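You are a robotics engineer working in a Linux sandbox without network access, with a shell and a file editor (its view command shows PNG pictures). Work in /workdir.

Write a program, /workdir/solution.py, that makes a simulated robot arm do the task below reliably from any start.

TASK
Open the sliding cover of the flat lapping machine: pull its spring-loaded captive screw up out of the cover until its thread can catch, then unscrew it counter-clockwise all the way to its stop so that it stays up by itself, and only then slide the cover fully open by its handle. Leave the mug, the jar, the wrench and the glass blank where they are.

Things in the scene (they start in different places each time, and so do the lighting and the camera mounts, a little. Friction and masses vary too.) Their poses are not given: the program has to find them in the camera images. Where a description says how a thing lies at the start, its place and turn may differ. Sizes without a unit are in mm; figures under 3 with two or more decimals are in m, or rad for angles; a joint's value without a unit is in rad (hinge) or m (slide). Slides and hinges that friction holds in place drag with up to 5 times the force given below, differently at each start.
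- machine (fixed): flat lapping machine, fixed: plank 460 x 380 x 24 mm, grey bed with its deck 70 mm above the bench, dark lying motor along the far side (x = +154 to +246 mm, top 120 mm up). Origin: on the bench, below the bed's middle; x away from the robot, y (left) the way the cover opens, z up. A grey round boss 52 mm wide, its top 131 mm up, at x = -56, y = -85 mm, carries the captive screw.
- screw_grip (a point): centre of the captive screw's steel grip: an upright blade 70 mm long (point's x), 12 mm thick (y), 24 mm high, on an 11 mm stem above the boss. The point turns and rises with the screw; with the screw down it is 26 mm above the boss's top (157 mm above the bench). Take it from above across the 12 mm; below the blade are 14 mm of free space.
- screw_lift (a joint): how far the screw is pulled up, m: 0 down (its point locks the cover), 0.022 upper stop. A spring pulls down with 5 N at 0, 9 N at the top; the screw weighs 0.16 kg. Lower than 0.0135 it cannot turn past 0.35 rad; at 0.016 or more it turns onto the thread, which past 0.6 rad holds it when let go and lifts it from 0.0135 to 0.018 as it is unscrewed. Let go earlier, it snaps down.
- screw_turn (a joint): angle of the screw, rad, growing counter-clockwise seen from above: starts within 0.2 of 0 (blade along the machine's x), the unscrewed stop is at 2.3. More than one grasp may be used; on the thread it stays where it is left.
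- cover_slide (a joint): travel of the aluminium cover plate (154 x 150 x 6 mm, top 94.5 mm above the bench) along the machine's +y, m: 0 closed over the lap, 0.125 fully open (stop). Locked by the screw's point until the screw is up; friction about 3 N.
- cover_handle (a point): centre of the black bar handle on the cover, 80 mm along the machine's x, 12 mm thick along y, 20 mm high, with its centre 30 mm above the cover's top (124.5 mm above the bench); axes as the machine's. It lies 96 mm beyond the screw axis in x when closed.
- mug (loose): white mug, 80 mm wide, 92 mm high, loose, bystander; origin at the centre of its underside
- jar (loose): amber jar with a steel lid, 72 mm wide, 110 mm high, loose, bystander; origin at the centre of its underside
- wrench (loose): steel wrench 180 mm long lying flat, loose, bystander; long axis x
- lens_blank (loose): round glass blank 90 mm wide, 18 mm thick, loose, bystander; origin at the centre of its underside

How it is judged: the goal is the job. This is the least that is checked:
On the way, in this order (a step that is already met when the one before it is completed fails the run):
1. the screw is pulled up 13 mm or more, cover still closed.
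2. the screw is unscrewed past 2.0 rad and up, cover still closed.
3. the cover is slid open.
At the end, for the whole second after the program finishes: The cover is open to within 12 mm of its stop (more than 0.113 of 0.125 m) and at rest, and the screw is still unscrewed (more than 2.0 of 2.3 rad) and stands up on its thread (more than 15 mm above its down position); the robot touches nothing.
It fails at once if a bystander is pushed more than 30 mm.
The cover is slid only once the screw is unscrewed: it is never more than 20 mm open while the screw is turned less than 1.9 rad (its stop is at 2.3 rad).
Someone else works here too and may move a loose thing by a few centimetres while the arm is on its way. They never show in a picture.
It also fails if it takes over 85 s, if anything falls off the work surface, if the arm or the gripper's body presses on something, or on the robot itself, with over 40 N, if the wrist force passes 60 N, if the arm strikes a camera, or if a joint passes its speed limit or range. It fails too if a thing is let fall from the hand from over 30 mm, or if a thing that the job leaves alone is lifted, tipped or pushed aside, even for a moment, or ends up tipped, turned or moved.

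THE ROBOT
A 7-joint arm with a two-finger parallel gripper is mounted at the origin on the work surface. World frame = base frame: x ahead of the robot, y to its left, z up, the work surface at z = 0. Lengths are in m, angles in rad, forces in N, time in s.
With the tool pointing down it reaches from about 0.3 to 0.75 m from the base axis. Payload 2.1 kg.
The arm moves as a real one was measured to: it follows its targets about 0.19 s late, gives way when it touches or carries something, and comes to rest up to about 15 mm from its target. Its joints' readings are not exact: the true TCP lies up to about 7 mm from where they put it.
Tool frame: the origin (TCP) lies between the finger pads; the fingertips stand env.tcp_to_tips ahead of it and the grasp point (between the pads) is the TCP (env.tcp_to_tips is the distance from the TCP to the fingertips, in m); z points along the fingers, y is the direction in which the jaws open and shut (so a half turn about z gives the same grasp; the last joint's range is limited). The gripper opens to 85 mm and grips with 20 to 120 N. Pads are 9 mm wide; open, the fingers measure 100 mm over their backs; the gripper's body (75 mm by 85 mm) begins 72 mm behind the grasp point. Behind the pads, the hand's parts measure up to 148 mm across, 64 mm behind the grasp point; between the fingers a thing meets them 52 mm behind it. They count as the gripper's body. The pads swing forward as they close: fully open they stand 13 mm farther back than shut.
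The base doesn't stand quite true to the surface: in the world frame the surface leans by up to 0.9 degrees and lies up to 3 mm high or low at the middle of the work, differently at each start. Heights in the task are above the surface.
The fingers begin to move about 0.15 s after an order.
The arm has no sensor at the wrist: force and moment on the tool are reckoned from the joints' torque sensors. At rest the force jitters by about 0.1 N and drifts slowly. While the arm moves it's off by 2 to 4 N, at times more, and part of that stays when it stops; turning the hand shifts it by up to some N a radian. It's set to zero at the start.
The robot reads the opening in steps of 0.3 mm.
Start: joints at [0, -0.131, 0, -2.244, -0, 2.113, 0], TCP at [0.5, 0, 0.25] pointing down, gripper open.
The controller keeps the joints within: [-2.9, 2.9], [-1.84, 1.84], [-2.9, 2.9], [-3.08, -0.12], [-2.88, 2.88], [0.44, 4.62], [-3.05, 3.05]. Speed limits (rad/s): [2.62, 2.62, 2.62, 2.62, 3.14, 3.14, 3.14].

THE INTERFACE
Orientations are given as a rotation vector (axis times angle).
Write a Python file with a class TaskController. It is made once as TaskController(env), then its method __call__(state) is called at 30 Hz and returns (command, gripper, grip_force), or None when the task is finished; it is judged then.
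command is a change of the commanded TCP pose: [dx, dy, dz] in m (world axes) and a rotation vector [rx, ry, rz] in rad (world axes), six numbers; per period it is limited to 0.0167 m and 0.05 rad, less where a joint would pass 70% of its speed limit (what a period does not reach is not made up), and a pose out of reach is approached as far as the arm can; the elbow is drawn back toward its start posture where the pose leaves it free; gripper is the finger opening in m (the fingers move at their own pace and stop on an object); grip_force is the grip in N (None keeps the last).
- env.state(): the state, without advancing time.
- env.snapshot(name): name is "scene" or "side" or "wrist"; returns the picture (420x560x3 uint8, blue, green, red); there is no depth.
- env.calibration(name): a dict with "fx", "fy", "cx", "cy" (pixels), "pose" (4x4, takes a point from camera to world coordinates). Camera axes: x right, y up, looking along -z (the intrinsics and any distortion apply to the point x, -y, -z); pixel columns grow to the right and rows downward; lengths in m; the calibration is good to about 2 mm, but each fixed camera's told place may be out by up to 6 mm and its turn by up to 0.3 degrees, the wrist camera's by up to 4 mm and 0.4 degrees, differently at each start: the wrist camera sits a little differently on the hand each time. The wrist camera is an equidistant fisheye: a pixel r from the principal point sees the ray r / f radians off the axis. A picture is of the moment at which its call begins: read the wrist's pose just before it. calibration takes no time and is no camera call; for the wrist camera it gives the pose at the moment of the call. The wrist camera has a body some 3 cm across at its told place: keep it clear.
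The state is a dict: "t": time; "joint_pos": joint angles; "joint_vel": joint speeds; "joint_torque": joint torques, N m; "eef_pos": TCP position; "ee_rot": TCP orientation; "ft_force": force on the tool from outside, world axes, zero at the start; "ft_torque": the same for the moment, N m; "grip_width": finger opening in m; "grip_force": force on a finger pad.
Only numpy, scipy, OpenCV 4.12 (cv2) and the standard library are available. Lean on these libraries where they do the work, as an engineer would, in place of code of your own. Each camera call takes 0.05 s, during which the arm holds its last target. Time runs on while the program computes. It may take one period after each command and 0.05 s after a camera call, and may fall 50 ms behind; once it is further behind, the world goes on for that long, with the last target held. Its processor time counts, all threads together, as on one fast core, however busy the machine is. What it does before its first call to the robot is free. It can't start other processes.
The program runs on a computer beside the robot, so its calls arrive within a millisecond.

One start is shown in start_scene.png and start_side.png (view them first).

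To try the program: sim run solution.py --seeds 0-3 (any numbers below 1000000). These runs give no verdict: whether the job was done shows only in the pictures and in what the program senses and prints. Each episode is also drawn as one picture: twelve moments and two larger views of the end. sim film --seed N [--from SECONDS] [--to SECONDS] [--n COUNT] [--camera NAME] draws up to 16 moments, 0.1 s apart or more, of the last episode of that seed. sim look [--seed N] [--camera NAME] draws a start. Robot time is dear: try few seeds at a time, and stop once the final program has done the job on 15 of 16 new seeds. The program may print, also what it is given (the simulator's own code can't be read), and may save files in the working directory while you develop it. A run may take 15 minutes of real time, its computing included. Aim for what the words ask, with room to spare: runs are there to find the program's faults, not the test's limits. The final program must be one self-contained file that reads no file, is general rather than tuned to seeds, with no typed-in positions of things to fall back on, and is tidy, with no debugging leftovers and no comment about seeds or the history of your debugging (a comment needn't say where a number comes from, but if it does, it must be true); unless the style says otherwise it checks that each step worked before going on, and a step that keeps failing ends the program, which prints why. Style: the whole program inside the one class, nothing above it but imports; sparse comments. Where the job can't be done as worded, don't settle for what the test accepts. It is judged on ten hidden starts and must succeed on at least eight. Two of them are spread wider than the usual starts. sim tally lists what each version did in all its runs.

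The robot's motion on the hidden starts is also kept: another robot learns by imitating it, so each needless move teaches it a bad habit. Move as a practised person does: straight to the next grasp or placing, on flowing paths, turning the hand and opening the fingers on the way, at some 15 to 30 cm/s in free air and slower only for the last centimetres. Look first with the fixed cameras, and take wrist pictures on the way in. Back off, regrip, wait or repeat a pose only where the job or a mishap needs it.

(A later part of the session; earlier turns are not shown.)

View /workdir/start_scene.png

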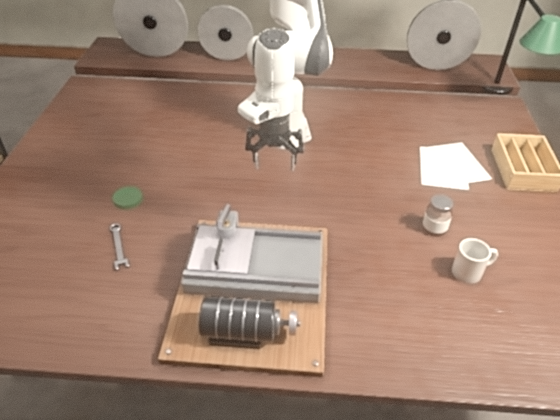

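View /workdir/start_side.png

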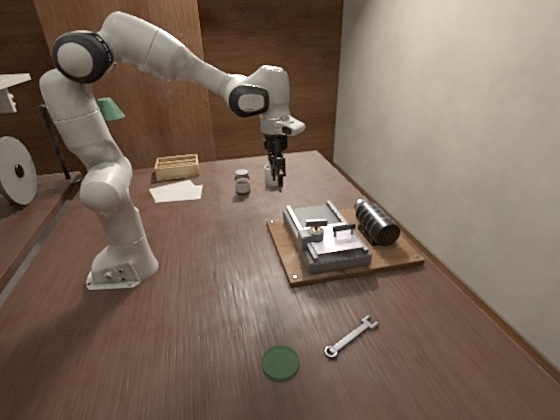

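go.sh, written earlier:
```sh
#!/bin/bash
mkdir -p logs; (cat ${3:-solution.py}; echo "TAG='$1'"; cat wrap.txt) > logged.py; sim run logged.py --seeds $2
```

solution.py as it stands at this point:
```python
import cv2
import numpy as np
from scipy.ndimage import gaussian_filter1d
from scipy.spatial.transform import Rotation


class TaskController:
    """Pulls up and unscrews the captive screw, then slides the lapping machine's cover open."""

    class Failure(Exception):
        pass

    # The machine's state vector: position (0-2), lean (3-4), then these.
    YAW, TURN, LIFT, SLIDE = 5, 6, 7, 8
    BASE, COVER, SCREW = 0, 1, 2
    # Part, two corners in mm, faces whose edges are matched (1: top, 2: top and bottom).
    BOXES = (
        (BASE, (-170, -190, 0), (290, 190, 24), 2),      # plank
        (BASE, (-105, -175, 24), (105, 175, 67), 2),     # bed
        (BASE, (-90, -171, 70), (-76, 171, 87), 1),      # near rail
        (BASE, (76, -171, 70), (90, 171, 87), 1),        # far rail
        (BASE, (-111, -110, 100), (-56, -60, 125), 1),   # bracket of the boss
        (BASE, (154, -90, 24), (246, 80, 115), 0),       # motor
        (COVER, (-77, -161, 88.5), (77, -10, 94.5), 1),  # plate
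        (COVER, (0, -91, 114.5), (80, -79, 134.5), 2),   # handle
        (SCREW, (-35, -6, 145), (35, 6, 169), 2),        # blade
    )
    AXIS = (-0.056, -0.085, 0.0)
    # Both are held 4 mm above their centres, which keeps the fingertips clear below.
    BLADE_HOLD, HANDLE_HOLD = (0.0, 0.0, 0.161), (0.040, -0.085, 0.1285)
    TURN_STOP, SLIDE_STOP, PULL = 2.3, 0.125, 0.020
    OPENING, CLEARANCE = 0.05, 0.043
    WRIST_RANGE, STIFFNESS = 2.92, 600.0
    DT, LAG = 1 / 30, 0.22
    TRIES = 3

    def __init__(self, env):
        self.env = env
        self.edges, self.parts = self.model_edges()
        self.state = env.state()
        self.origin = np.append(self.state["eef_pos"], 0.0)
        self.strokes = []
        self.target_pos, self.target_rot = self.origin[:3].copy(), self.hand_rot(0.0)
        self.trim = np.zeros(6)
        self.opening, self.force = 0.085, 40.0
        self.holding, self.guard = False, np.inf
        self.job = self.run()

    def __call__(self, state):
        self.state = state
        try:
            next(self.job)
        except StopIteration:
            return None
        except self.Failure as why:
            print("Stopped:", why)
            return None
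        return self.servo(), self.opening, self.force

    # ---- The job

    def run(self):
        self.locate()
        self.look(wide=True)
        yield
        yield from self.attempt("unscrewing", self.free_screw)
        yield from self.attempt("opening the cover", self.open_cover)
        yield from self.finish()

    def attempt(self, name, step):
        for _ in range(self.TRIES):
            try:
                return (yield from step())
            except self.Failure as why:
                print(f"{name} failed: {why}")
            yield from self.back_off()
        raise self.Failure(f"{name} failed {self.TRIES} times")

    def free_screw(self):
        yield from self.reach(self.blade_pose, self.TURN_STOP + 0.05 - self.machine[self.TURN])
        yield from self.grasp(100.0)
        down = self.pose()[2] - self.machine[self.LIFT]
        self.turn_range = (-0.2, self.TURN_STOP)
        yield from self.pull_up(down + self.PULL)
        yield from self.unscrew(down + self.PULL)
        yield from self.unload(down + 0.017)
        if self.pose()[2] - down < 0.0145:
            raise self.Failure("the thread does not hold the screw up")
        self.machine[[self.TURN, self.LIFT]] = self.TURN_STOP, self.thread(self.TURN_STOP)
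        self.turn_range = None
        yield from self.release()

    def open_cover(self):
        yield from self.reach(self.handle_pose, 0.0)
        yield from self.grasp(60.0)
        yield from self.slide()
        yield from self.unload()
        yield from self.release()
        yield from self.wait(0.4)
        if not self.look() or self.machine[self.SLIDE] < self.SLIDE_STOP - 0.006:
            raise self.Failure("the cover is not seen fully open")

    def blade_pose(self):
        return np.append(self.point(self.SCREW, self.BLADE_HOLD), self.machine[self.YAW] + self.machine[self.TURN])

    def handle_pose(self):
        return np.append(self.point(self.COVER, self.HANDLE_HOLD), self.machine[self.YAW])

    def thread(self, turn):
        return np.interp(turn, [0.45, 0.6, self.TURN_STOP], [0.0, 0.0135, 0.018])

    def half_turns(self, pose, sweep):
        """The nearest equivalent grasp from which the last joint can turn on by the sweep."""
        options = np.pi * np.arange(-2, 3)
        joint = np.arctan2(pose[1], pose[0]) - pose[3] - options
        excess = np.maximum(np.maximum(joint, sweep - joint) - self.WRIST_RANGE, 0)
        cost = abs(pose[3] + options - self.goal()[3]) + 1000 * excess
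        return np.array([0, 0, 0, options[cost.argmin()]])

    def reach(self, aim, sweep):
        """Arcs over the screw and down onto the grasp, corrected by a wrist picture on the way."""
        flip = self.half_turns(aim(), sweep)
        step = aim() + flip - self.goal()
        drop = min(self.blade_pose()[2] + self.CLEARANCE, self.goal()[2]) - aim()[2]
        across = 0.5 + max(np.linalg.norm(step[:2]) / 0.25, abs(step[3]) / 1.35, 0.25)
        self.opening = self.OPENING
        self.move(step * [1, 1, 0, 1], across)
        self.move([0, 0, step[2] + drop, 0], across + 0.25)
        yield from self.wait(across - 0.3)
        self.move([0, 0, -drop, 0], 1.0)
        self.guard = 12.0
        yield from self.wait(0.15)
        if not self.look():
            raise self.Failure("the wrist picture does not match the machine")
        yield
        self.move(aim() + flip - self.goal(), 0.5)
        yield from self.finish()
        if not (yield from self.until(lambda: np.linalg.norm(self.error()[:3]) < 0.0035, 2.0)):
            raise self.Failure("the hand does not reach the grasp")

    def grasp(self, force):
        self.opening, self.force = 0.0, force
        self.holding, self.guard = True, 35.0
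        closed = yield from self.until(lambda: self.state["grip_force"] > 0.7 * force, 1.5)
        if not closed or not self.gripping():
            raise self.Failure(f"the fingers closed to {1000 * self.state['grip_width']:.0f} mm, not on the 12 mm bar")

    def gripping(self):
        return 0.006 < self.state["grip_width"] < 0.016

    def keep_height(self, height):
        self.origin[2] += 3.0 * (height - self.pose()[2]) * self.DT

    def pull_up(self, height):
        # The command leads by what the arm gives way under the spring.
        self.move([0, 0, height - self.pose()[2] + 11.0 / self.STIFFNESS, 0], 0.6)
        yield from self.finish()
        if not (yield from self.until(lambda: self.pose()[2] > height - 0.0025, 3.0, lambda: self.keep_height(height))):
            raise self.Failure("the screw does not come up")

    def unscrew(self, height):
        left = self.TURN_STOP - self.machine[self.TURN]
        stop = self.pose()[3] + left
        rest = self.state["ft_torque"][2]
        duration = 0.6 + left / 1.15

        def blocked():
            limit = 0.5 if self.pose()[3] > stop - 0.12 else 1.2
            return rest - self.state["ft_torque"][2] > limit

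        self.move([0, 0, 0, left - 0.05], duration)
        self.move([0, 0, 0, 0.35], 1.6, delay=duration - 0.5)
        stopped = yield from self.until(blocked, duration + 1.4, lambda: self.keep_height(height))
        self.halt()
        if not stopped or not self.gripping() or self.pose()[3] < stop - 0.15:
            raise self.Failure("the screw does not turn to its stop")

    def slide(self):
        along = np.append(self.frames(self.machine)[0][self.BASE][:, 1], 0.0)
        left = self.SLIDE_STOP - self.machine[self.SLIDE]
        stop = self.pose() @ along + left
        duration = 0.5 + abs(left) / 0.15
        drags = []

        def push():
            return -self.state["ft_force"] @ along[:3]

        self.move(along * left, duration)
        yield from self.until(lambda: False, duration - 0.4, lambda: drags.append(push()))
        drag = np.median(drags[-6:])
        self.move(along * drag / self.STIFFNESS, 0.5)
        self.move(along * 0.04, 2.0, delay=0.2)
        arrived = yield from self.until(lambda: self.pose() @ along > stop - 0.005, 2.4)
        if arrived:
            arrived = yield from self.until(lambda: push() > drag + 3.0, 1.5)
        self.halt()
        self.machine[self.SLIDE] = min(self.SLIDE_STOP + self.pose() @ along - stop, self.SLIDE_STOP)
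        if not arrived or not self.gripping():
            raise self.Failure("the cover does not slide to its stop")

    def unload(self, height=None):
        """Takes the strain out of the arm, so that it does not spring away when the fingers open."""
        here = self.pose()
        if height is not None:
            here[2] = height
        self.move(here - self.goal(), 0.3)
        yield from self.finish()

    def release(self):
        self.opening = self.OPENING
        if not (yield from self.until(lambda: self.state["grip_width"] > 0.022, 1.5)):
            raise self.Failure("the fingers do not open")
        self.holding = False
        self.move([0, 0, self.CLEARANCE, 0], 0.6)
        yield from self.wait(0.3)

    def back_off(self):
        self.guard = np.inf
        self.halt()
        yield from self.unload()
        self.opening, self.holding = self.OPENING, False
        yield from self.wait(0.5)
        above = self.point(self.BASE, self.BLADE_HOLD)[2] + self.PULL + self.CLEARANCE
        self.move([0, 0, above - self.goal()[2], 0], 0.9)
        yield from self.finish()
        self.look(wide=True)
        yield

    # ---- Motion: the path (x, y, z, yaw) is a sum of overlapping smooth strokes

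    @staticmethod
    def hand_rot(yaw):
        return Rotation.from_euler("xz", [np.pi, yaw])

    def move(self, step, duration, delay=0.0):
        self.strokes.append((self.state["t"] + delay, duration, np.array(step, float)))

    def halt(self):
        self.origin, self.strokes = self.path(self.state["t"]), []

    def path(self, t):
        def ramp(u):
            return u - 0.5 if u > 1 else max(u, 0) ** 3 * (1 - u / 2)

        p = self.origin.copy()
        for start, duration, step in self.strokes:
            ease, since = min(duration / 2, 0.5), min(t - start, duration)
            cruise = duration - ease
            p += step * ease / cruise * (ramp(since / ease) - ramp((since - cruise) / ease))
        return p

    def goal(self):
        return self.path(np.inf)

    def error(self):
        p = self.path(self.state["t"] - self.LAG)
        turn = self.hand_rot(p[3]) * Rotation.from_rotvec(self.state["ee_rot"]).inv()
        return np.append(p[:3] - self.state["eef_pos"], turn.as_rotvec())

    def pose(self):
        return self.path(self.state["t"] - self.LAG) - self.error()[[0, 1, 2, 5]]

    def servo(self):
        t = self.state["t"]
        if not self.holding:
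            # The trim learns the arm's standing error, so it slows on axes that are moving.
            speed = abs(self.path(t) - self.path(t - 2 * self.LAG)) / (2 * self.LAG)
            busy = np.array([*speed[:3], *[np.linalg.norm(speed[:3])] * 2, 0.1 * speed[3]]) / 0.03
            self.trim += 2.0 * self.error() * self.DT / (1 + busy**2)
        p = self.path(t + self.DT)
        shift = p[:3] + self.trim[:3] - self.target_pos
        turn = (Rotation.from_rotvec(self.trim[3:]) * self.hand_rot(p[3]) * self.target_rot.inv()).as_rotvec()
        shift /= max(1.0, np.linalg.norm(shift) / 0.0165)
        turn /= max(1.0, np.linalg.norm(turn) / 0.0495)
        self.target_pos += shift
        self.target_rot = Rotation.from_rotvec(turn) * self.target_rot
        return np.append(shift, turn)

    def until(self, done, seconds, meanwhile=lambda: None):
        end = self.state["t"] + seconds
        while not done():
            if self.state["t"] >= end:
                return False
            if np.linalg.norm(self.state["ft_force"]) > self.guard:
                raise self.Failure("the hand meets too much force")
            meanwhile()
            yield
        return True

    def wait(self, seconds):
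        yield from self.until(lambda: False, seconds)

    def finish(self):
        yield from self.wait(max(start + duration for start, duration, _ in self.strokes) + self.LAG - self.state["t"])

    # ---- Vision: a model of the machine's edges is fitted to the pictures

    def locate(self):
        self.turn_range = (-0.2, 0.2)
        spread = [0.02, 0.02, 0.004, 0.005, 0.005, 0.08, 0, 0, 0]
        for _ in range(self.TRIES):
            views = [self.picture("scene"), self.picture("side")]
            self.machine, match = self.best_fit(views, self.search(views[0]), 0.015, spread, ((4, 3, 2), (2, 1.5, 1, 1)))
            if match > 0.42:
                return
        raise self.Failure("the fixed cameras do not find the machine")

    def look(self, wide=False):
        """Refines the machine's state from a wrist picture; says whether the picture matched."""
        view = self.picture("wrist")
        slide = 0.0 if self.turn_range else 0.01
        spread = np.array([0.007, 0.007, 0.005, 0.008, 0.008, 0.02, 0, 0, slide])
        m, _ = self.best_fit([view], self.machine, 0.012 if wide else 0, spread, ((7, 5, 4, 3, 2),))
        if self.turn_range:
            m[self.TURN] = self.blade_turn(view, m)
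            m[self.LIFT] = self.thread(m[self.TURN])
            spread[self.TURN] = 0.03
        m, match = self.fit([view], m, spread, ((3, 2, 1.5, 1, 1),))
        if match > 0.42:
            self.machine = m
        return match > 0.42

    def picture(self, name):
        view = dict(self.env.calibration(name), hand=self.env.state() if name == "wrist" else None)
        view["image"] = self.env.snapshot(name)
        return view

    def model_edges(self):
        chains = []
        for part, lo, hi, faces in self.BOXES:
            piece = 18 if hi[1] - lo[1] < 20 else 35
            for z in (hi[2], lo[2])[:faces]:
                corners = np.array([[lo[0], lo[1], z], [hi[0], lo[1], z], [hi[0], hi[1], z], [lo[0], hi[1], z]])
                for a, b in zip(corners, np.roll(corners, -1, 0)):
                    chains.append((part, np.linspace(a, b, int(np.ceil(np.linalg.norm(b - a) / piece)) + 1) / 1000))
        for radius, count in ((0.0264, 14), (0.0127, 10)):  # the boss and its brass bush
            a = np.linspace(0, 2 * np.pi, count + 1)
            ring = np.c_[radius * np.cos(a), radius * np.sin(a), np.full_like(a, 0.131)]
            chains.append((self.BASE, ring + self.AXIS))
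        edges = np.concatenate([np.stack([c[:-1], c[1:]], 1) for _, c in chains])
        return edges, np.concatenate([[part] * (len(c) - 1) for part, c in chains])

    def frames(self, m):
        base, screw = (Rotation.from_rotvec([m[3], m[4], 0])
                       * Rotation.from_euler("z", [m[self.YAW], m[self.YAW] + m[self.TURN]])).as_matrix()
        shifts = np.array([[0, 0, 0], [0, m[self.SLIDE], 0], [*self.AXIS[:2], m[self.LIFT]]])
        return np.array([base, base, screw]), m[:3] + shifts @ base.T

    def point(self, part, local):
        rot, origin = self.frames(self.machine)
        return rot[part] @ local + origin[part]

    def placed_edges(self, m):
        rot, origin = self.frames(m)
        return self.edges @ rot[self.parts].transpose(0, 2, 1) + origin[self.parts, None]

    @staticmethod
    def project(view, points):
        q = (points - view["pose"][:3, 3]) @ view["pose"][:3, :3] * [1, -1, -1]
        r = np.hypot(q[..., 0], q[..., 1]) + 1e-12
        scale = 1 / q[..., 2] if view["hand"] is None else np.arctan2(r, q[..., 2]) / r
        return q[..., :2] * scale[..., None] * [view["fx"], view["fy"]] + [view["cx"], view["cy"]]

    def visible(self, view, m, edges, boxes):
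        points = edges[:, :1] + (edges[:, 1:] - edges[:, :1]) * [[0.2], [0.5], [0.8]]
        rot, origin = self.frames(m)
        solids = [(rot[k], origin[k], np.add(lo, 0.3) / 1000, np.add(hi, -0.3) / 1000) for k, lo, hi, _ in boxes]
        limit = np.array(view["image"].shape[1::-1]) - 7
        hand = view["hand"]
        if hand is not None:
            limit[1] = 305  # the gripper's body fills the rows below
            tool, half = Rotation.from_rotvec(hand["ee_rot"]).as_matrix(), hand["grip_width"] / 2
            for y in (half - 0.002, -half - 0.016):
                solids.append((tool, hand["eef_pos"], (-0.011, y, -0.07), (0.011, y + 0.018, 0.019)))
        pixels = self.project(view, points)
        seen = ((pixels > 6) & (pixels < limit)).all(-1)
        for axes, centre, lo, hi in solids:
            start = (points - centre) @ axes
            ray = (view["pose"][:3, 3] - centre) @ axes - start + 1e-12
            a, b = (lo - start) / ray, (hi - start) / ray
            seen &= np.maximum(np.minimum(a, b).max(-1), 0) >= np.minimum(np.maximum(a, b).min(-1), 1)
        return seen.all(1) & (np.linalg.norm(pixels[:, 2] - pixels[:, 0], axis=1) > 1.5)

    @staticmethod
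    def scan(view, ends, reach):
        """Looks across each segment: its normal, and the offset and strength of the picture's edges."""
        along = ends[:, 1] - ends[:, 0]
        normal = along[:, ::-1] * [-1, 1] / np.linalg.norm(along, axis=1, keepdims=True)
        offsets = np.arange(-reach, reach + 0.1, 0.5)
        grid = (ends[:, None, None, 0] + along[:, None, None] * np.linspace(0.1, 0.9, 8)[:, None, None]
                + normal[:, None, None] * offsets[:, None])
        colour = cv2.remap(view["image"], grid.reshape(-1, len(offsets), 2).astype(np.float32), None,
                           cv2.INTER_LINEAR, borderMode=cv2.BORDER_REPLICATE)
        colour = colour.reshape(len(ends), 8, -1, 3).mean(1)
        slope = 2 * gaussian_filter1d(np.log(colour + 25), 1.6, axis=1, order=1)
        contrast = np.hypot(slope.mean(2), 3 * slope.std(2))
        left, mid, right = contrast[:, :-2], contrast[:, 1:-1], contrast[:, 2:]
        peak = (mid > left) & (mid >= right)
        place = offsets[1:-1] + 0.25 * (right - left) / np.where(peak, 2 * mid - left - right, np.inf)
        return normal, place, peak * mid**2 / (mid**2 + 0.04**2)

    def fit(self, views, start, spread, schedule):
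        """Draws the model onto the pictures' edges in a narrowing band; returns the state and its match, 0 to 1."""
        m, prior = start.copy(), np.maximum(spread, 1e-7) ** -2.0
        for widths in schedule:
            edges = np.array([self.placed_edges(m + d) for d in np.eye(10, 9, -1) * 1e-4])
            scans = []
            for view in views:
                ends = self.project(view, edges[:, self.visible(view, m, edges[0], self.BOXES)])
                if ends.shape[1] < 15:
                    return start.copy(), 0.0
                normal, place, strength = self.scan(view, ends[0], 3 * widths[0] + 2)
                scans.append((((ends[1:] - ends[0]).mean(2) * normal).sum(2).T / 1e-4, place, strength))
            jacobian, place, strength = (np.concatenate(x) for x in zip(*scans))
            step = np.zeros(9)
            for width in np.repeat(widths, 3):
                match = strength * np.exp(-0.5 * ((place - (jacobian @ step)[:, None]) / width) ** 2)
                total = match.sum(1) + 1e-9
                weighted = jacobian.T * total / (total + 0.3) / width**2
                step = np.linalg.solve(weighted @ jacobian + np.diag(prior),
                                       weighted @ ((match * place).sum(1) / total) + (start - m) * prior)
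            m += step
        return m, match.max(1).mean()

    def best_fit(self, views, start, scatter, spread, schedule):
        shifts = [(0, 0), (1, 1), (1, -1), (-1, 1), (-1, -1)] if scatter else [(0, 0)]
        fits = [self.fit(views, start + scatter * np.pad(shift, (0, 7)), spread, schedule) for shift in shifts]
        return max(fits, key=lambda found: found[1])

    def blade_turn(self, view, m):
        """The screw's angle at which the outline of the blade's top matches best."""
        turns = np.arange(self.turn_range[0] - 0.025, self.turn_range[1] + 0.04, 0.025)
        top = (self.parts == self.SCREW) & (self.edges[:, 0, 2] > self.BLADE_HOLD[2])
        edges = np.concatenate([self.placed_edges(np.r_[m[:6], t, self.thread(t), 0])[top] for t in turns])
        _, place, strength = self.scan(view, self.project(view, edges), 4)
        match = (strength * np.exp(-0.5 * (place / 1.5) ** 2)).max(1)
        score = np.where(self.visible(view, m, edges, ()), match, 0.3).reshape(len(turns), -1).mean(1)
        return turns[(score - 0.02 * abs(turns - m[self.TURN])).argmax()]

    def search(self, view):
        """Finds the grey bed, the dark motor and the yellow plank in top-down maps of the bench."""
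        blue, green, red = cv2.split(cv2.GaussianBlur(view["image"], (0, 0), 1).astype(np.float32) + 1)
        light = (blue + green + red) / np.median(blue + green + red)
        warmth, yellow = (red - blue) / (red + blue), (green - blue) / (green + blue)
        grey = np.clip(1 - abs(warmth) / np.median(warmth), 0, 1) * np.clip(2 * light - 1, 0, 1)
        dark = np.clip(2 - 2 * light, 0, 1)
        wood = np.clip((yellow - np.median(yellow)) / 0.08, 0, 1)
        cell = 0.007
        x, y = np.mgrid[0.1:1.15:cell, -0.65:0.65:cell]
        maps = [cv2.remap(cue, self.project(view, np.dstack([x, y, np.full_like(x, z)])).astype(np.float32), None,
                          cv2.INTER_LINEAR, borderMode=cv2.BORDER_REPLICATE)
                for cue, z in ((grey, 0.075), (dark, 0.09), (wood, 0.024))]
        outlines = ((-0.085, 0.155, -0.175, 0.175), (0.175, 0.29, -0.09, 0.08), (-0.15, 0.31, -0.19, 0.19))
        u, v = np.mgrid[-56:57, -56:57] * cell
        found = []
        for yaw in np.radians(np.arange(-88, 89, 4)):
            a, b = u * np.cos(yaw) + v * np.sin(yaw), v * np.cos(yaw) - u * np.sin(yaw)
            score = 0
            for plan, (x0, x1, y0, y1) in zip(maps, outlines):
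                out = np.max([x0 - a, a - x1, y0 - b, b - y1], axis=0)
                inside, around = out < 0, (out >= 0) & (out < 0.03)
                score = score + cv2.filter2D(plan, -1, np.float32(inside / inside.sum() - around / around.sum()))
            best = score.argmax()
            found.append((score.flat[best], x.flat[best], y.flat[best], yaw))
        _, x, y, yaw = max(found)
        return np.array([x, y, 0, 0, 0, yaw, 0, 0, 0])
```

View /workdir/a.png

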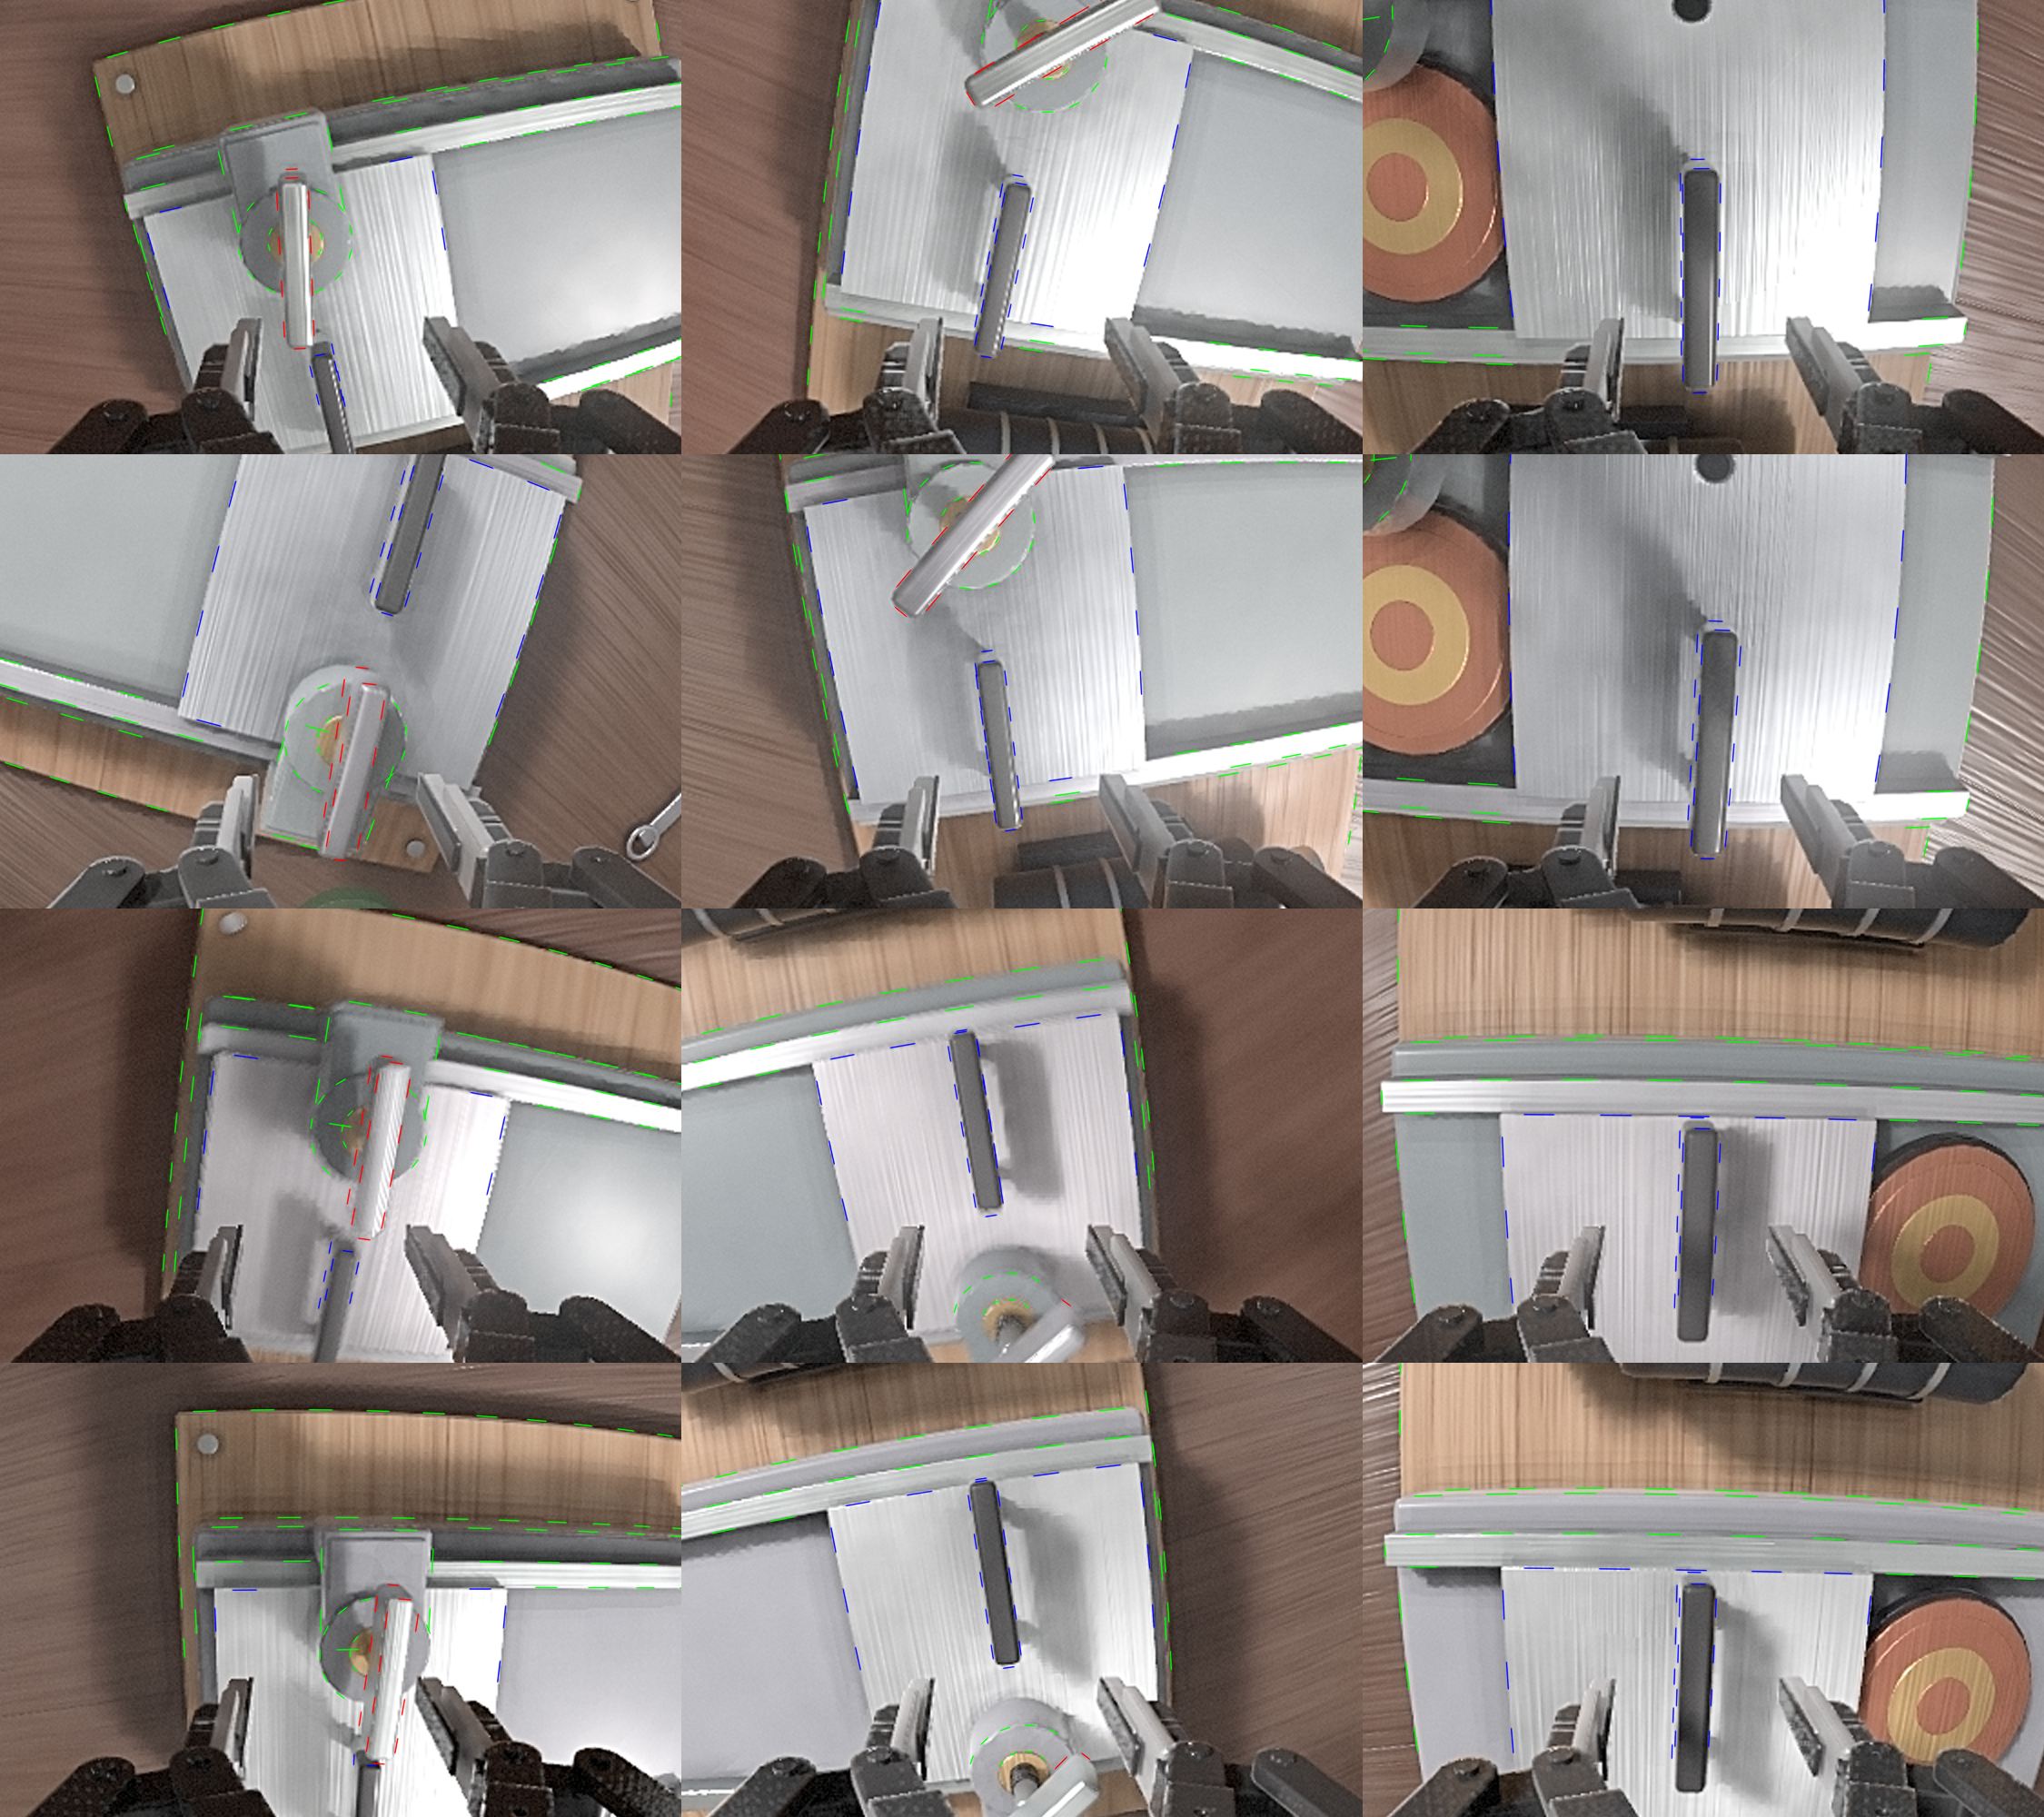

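```bash
cd /workdir; cat > t7.py <<'E'
import pickle,sys,numpy as np
np.set_printoptions(suppress=True,linewidth=220)
for f in sys.argv[1:]:
    L,_=pickle.load(open(f,'rb'))
    R=[r for r in L if 'free_screw' in r['phase'] and ('unscrew' in r['phase'] or 'unload' in r['phase'])]
    m=R[0]['machine']; a=np.array([r['pose'][3]-m[5] for r in R]); a-=np.pi*np.round(a[0]/np.pi)
    t7=np.array([r['joint_torque'][6] for r in R]); tz=np.array([r['ft_torque'][2] for r in R])
    idx=list(range(0,len(R)-36,8))+list(range(len(R)-36,len(R),2))
    print(f);print(' ang',np.round(a[idx],2));print(' t7 ',np.round(t7[idx],2));print(' tz ',np.round(tz[idx],2))
    g=[r for r in L if 'pull_up' in r['phase']][0]; print(' held',round((R[-1]['pose'][2]-g['pose'][2])*1000,1),'xy moved',np.round((R[-1]['pose']-g['pose'])[:2]*1000,1))
E
python3 t7.py logs/b_*
```

```text
logs/b_0522_0573.pkl
 ang [-0.17 -0.16 -0.05  0.21  0.49  0.78  1.07  1.35  1.64  1.93  2.06  2.12  2.17  2.22  2.25  2.28  2.31  2.33  2.35  2.37  2.38  2.4   2.41  2.41  2.41  2.4   2.39  2.38]
 t7  [-0.34 -0.53 -0.71 -0.48 -0.32 -0.15  0.05 -0.18 -0.14  0.06 -0.2  -0.11 -0.31 -0.28 -0.19 -0.24 -0.17 -0.34 -0.61 -0.84 -0.95 -1.15 -1.09 -0.64 -0.36 -0.26 -0.2  -0.11]
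 tz  [-0.   -0.12 -0.23 -0.03  0.1   0.26  0.47  0.24  0.27  0.45  0.16  0.23 -0.01  0.    0.12  0.08  0.18 -0.   -0.23 -0.48 -0.58 -0.76 -0.83 -0.84 -0.79 -0.58 -0.45 -0.41]
 held 17.2 xy moved [-0.  -0.3]
logs/b_0523_0401.pkl
 ang [0.14 0.14 0.25 0.51 0.79 1.07 1.36 1.64 1.93 2.14 2.19 2.23 2.26 2.29 2.31 2.34 2.36 2.38 2.4  2.41 2.43 2.44 2.44 2.44 2.42 2.41 2.41]
 t7  [-0.07 -0.45 -0.61 -0.39 -0.53 -0.55 -0.47 -0.54 -0.54 -0.45 -0.31 -0.2  -0.3  -0.29 -0.4  -0.39 -0.38 -0.49 -0.69 -0.83 -1.03 -1.08 -0.55 -0.36 -0.32 -0.19 -0.05]
 tz  [ 0.03 -0.04 -0.12  0.05 -0.11 -0.11 -0.07 -0.12 -0.16 -0.15  0.01  0.11  0.02  0.01  0.   -0.04 -0.02 -0.18 -0.33 -0.47 -0.68 -0.8  -0.84 -0.83 -0.63 -0.45 -0.36]
 held 16.9 xy moved [ 0.5 -0.3]
logs/b_0564_0646.pkl
 ang [0.   0.   0.1  0.36 0.64 0.92 1.21 1.49 1.78 2.05 2.14 2.18 2.22 2.25 2.28 2.3  2.32 2.34 2.36 2.37 2.39 2.4  2.41 2.42 2.4  2.38 2.37 2.36]
 t7  [ 0.37 -0.32 -0.5  -0.55 -0.35  0.02  0.   -0.05 -0.07  0.15  0.02 -0.01  0.05  0.05  0.05 -0.02 -0.14 -0.28 -0.45 -0.65 -0.78 -0.9  -0.95 -0.22 -0.12 -0.04  0.13  0.19]
 tz  [ 0.15  0.09  0.02 -0.13  0.07  0.44  0.41  0.36  0.34  0.44  0.3   0.3   0.37  0.34  0.39  0.27  0.18  0.06 -0.14 -0.29 -0.4  -0.55 -0.72 -0.74 -0.59 -0.32 -0.19 -0.13]
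 held 17.3 xy moved [-1.1  1.5]
logs/b_0628_0673.pkl
 ang [-0.09 -0.09  0.01  0.26  0.55  0.83  1.12  1.41  1.69  1.8   1.87  1.94  2.01  2.07  2.13  2.18  2.22  2.25  2.28  2.3   2.32  2.33  2.34  2.33  2.32  2.31  2.3 ]
 t7  [ 0.57  0.1  -0.15 -0.18 -0.13 -0.28 -0.55 -0.12 -0.25 -0.09 -0.27 -0.41 -0.31 -0.26 -0.3  -0.47 -0.41 -0.24 -0.35 -0.59 -0.69 -0.72 -0.2   0.1  -0.03  0.22  0.3 ]
 tz  [ 0.27  0.49  0.34  0.25  0.31  0.1  -0.16  0.28  0.17  0.33  0.17 -0.02  0.05  0.11  0.04 -0.14 -0.11  0.09  0.03 -0.24 -0.36 -0.45 -0.45 -0.36 -0.3  -0.08 -0.01]
 held 16.7 xy moved [-3.2  2.2]
```

```bash
cd /workdir; python3 - <<'E'
s=open('solution.py').read()
def rep(a,b):
    global s
    assert s.count(a)==1,a
    s=s.replace(a,b)
rep("""        (BASE, (154, -90""","""        (BASE, (-78, -108, 100), (-34, -62, 130), 0),    # boss
        (BASE, (154, -90""")
rep("2.92, 600.0","2.92, 440.0")
rep("""        yield from self.unload(down + 0.017)
        if self.pose()[2] - down < 0.0145:
            raise self.Failure("the thread does not hold the screw up")
        self.machine[[self.TURN, self.LIFT]] = self.TURN_STOP, self.thread(self.TURN_STOP)
        self.turn_range = None
        yield from self.release()
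""","""        self.machine[[self.TURN, self.LIFT]] = self.TURN_STOP, self.thread(self.TURN_STOP)
        yield from self.release(down + self.machine[self.LIFT])
        if self.pose()[2] - down < 0.0145:
            raise self.Failure("the thread does not hold the screw up")
        self.turn_range = None
        yield from self.rise(0.3)
""")
rep("""        yield from self.unload()
        yield from self.release()
        yield from self.wait(0.4)
""","""        yield from self.release()
        yield from self.rise(0.6)
""")
rep("""        yield from self.finish()
        if not (yield from self.until(lambda: np.linalg.norm(self.error()[:3]) < 0.0035, 2.0)):""","""        yield from self.wait(0.85)
        if not (yield from self.until(lambda: np.linalg.norm(self.error()[:3]) < 0.005, 2.0)):""")
rep("True, 35.0","True, 32.0")
a=s.index("    def pull_up("); b=s.index("    # ---- Motion")
s=s[:a]+'''    def pull_up(self, height):
        def up():
            return self.pose()[2] > height - 0.003

        # The command leads by what the arm gives way under the spring.
        self.move([0, 0, height - self.pose()[2] + 11.0 / self.STIFFNESS, 0], 0.6)
        yield from self.until(up, 0.6 + self.LAG)
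        if not (yield from self.until(up, 3.0, lambda: self.keep_height(height))):
            raise self.Failure("the screw does not come up")

    def unscrew(self, height):
        left = self.TURN_STOP - self.machine[self.TURN]
        stop = self.pose()[3] + left
        duration = 0.5 + abs(left) / 1.25
        drags = [-self.state["ft_torque"][2]]

        def turning():
            self.keep_height(height)
            if self.pose()[3] < stop - 0.05:
                drags.append(-self.state["ft_torque"][2])

        def blocked():
            torque = -self.state["ft_torque"][2]
            return torque > 1.5 or (self.pose()[3] > stop + 0.02 and torque > np.median(drags[-15:]) + 0.45)

        self.move([0, 0, 0, left], duration)
        self.move([0, 0, 0, 0.35], 1.6, delay=duration - 0.5)
        stopped = yield from self.until(blocked, duration + 1.4, turning)
        if not stopped or not self.gripping() or self.pose()[3] < stop - 0.05:
            raise self.Failure("the screw does not turn to its stop")

    def slide(self):
        along = np.append(self.frames(self.machine)[0][self.BASE][:, 1], 0.0)
        left = self.SLIDE_STOP - self.machine[self.SLIDE]
        stop = self.pose() @ along + left
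        duration = 0.5 + abs(left) / 0.15
        drags = []

        def push():
            return -self.state["ft_force"] @ along[:3]

        def feel():
            drags.append(push())

        self.move(along * left, duration)
        yield from self.until(lambda: False, duration - 0.5, feel)
        feel()
        self.move(along * np.median(drags[-6:]) / self.STIFFNESS, 0.6)
        self.move(along * 0.05, 2.3, delay=0.25)
        arrived = yield from self.until(lambda: self.pose() @ along > stop - 0.004, 2.8, feel)
        if arrived:
            arrived = yield from self.until(lambda: push() > np.median(drags[-5:]) + 3.0, 1.5)
        self.machine[self.SLIDE] = min(self.SLIDE_STOP + self.pose() @ along - stop, self.SLIDE_STOP)
        if not arrived or not self.gripping():
            raise self.Failure("the cover does not slide to its stop")

    def release(self, height=None):
        """Takes the strain out of the arm first, so that it does not spring away as the fingers open."""
        self.halt()
        here = self.pose()
        if height is not None:
            here[2] = height
        self.move(here - self.goal(), 0.3)
        yield from self.wait(0.4)
        self.opening = self.OPENING
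        if not (yield from self.until(lambda: self.state["grip_width"] > 0.016, 1.5)):
            raise self.Failure("the fingers do not open")
        self.holding = False

    def rise(self, seconds):
        self.move([0, 0, self.CLEARANCE, 0], 0.6)
        yield from self.wait(seconds)

    def back_off(self):
        self.guard = np.inf
        yield from self.release()
        above = self.point(self.BASE, self.BLADE_HOLD)[2] + self.PULL + self.CLEARANCE
        self.move([0, 0, above - self.goal()[2], 0], 0.9)
        yield from self.finish()
        self.look(wide=True)
        yield

'''+s[b:]
open('solution.py','w').write(s)
E
cat > summ.py <<'E'
import pickle,sys,numpy as np,cv2
from solution import TaskController as T
np.set_printoptions(suppress=True,linewidth=220)
class Env:
    def state(s): return {'eef_pos':np.zeros(3)}
c=T(Env()); ims=[]
for f in sys.argv[1:]:
    L,P=pickle.load(open(f,'rb'))
    ph=lambda a,b='':[r for r in L if a in r['phase'] and b in r['phase']]
    pu,un,rl,sl,r2=ph('pull_up'),ph('unscrew'),ph('free_screw','release'),ph('slide'),ph('open_cover','release')
    g1,g2=ph('free_screw','grasp'),ph('open_cover','grasp')
    z0=pu[0]['pose'][2]; m=pu[0]['machine']; al=np.array([-np.sin(m[5]),np.cos(m[5]),0,0])
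    lift=[r['pose'][2]-z0 for r in un]; a=(un[-1]['pose'][3]-m[5])%np.pi
    # minimum fingertip clearance above the raised blade while crossing is not computed here
    ms=[];qs=[]
    for n,t,v,m0 in [p for p in P if p[0]=='wrist']:
        mm=([r for r in L if r['t']>=t])[0]['machine']; qs.append(c.fit([v],mm,np.r_[[.002]*5,.005,0,0,0],((3,2,1.5,1,1),))[1]); ms.append(mm)
    V=[p[2] for p in P[-3:]]; c.machine=L[-1]['machine'].copy()
    e,_=c.fit([V[0]],c.machine,np.array([.003]*5+[.01,.1,.004,.005]),((3,2,1.5,1,1),))
    print(f[5:-4],f"T {L[-1]['t']:.1f} yaw {m[5]:.2f} turn0 {ms[0][6]:.2f}/{ms[1][6]:.2f} match",np.round(qs[:4],2),'gerr',np.round(g1[-1]['err'][:3]*1000),np.round(g2[-1]['err'][:3]*1000),
      f"lift {min(lift)*1000:.1f}-{max(lift)*1000:.1f} held {(rl[-1]['pose'][2]-z0)*1000:.1f} ang {a:.2f} Tz {min(r['ft_torque'][2] for r in un+rl):.2f} trav {(sl[-1]['pose']-sl[0]['pose'])@al*1000:.1f} seen {L[-1]['machine'][8]*1000:.1f} end",np.round(e[6:]*[1,1000,1000],2),
      f"q7 {min(r['joint_pos'][6] for r in L):.2f} {max(r['joint_pos'][6] for r in L):.2f} dur {len(pu)/30:.1f} {len(un)/30:.1f} {len(sl)/30:.1f} Ffree {max(np.linalg.norm(r['ft_force']) for r in ph('reach')+ph('rise')):.1f} cpu {max(r['cpu'] for r in L[1:])*1000:.0f}")
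    cc=c.project(V[1],c.point(0,[0,0,.1])).astype(int)
    ims.append(cv2.resize(V[1]['image'][cc[1]-50:cc[1]+50,cc[0]-70:cc[0]+70],None,fx=3.5,fy=3.5,interpolation=cv2.INTER_CUBIC))
while len(ims)%4: ims.append(ims[0]*0)
cv2.imwrite('a.png',np.vstack([np.hstack(ims[i:i+4]) for i in range(0,len(ims),4)]))
E
./go.sh c 4-7 | grep -v drawn; python3 summ.py logs/c_*
```

View /workdir/a.png

```text
seed 4: ran (14.07 s, 0.35 s of it while the program computed)
  peaks (forces smoothed over 0.04 s; joint_speed as a share of its limit): {'wrist_N': 10.21, 'joint_speed': 0.43}
  printed:
    logs/c_0640_0624.pkl
seed 5: ran (14.77 s, 0.32 s of it while the program computed)
  peaks (forces smoothed over 0.04 s; joint_speed as a share of its limit): {'wrist_N': 18.86, 'joint_speed': 0.44}
  printed:
    logs/c_0565_0633.pkl
seed 6: ran (15.27 s, 0.33 s of it while the program computed)
  peaks (forces smoothed over 0.04 s; joint_speed as a share of its limit): {'wrist_N': 11.37, 'joint_speed': 0.44}
  printed:
    logs/c_0620_0386.pkl
seed 7: ran (14.77 s, 0.32 s of it while the program computed)
  peaks (forces smoothed over 0.04 s; joint_speed as a share of its limit): {'wrist_N': 13.19, 'joint_speed': 0.43}
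  printed:
    logs/c_0610_0663.pkl
4 run
c_0565_0633 T 13.3 yaw 0.30 turn0 -0.21/-0.10 match [0.75 0.75 0.75 0.7 ] gerr [-2.  1. -2.] [-1.  0.  1.] lift 17.1-20.5 held 16.8 ang 2.36 Tz -0.49 trav 124.1 seen 126.4 end [  2.33  16.11 126.39] q7 -2.64 0.05 dur 0.7 2.6 1.5 Ffree 6.6 cpu 18
c_0610_0663 T 13.3 yaw 0.06 turn0 -0.15/-0.10 match [0.79 0.73 0.73 0.64] gerr [-2. -1. -2.] [-1. -1.  1.] lift 17.0-20.1 held 16.7 ang 2.31 Tz -0.80 trav 124.8 seen 126.5 end [  2.25  14.91 125.98] q7 -2.28 0.28 dur 0.7 2.5 1.5 Ffree 5.8 cpu 17
c_0620_0386 T 13.8 yaw 0.06 turn0 0.08/0.19 match [0.66 0.68 0.76 0.68] gerr [-3. -0. -0.] [-2. -1.  2.] lift 17.4-20.4 held 16.7 ang 2.38 Tz -1.80 trav 122.4 seen 126.3 end [  2.31  16.14 126.16] q7 -2.81 0.00 dur 0.7 2.5 1.4 Ffree 9.2 cpu 15
c_0640_0624 T 12.6 yaw -0.26 turn0 0.02/0.01 match [0.69 0.63 0.8  0.75] gerr [-2.  1. -2.] [ 0. -1.  4.] lift 18.3-20.0 held 16.8 ang 2.31 Tz -0.61 trav 125.3 seen 123.3 end [  2.3   18.   123.42] q7 -2.82 0.35 dur 0.7 2.5 1.9 Ffree 9.2 cpu 16
```

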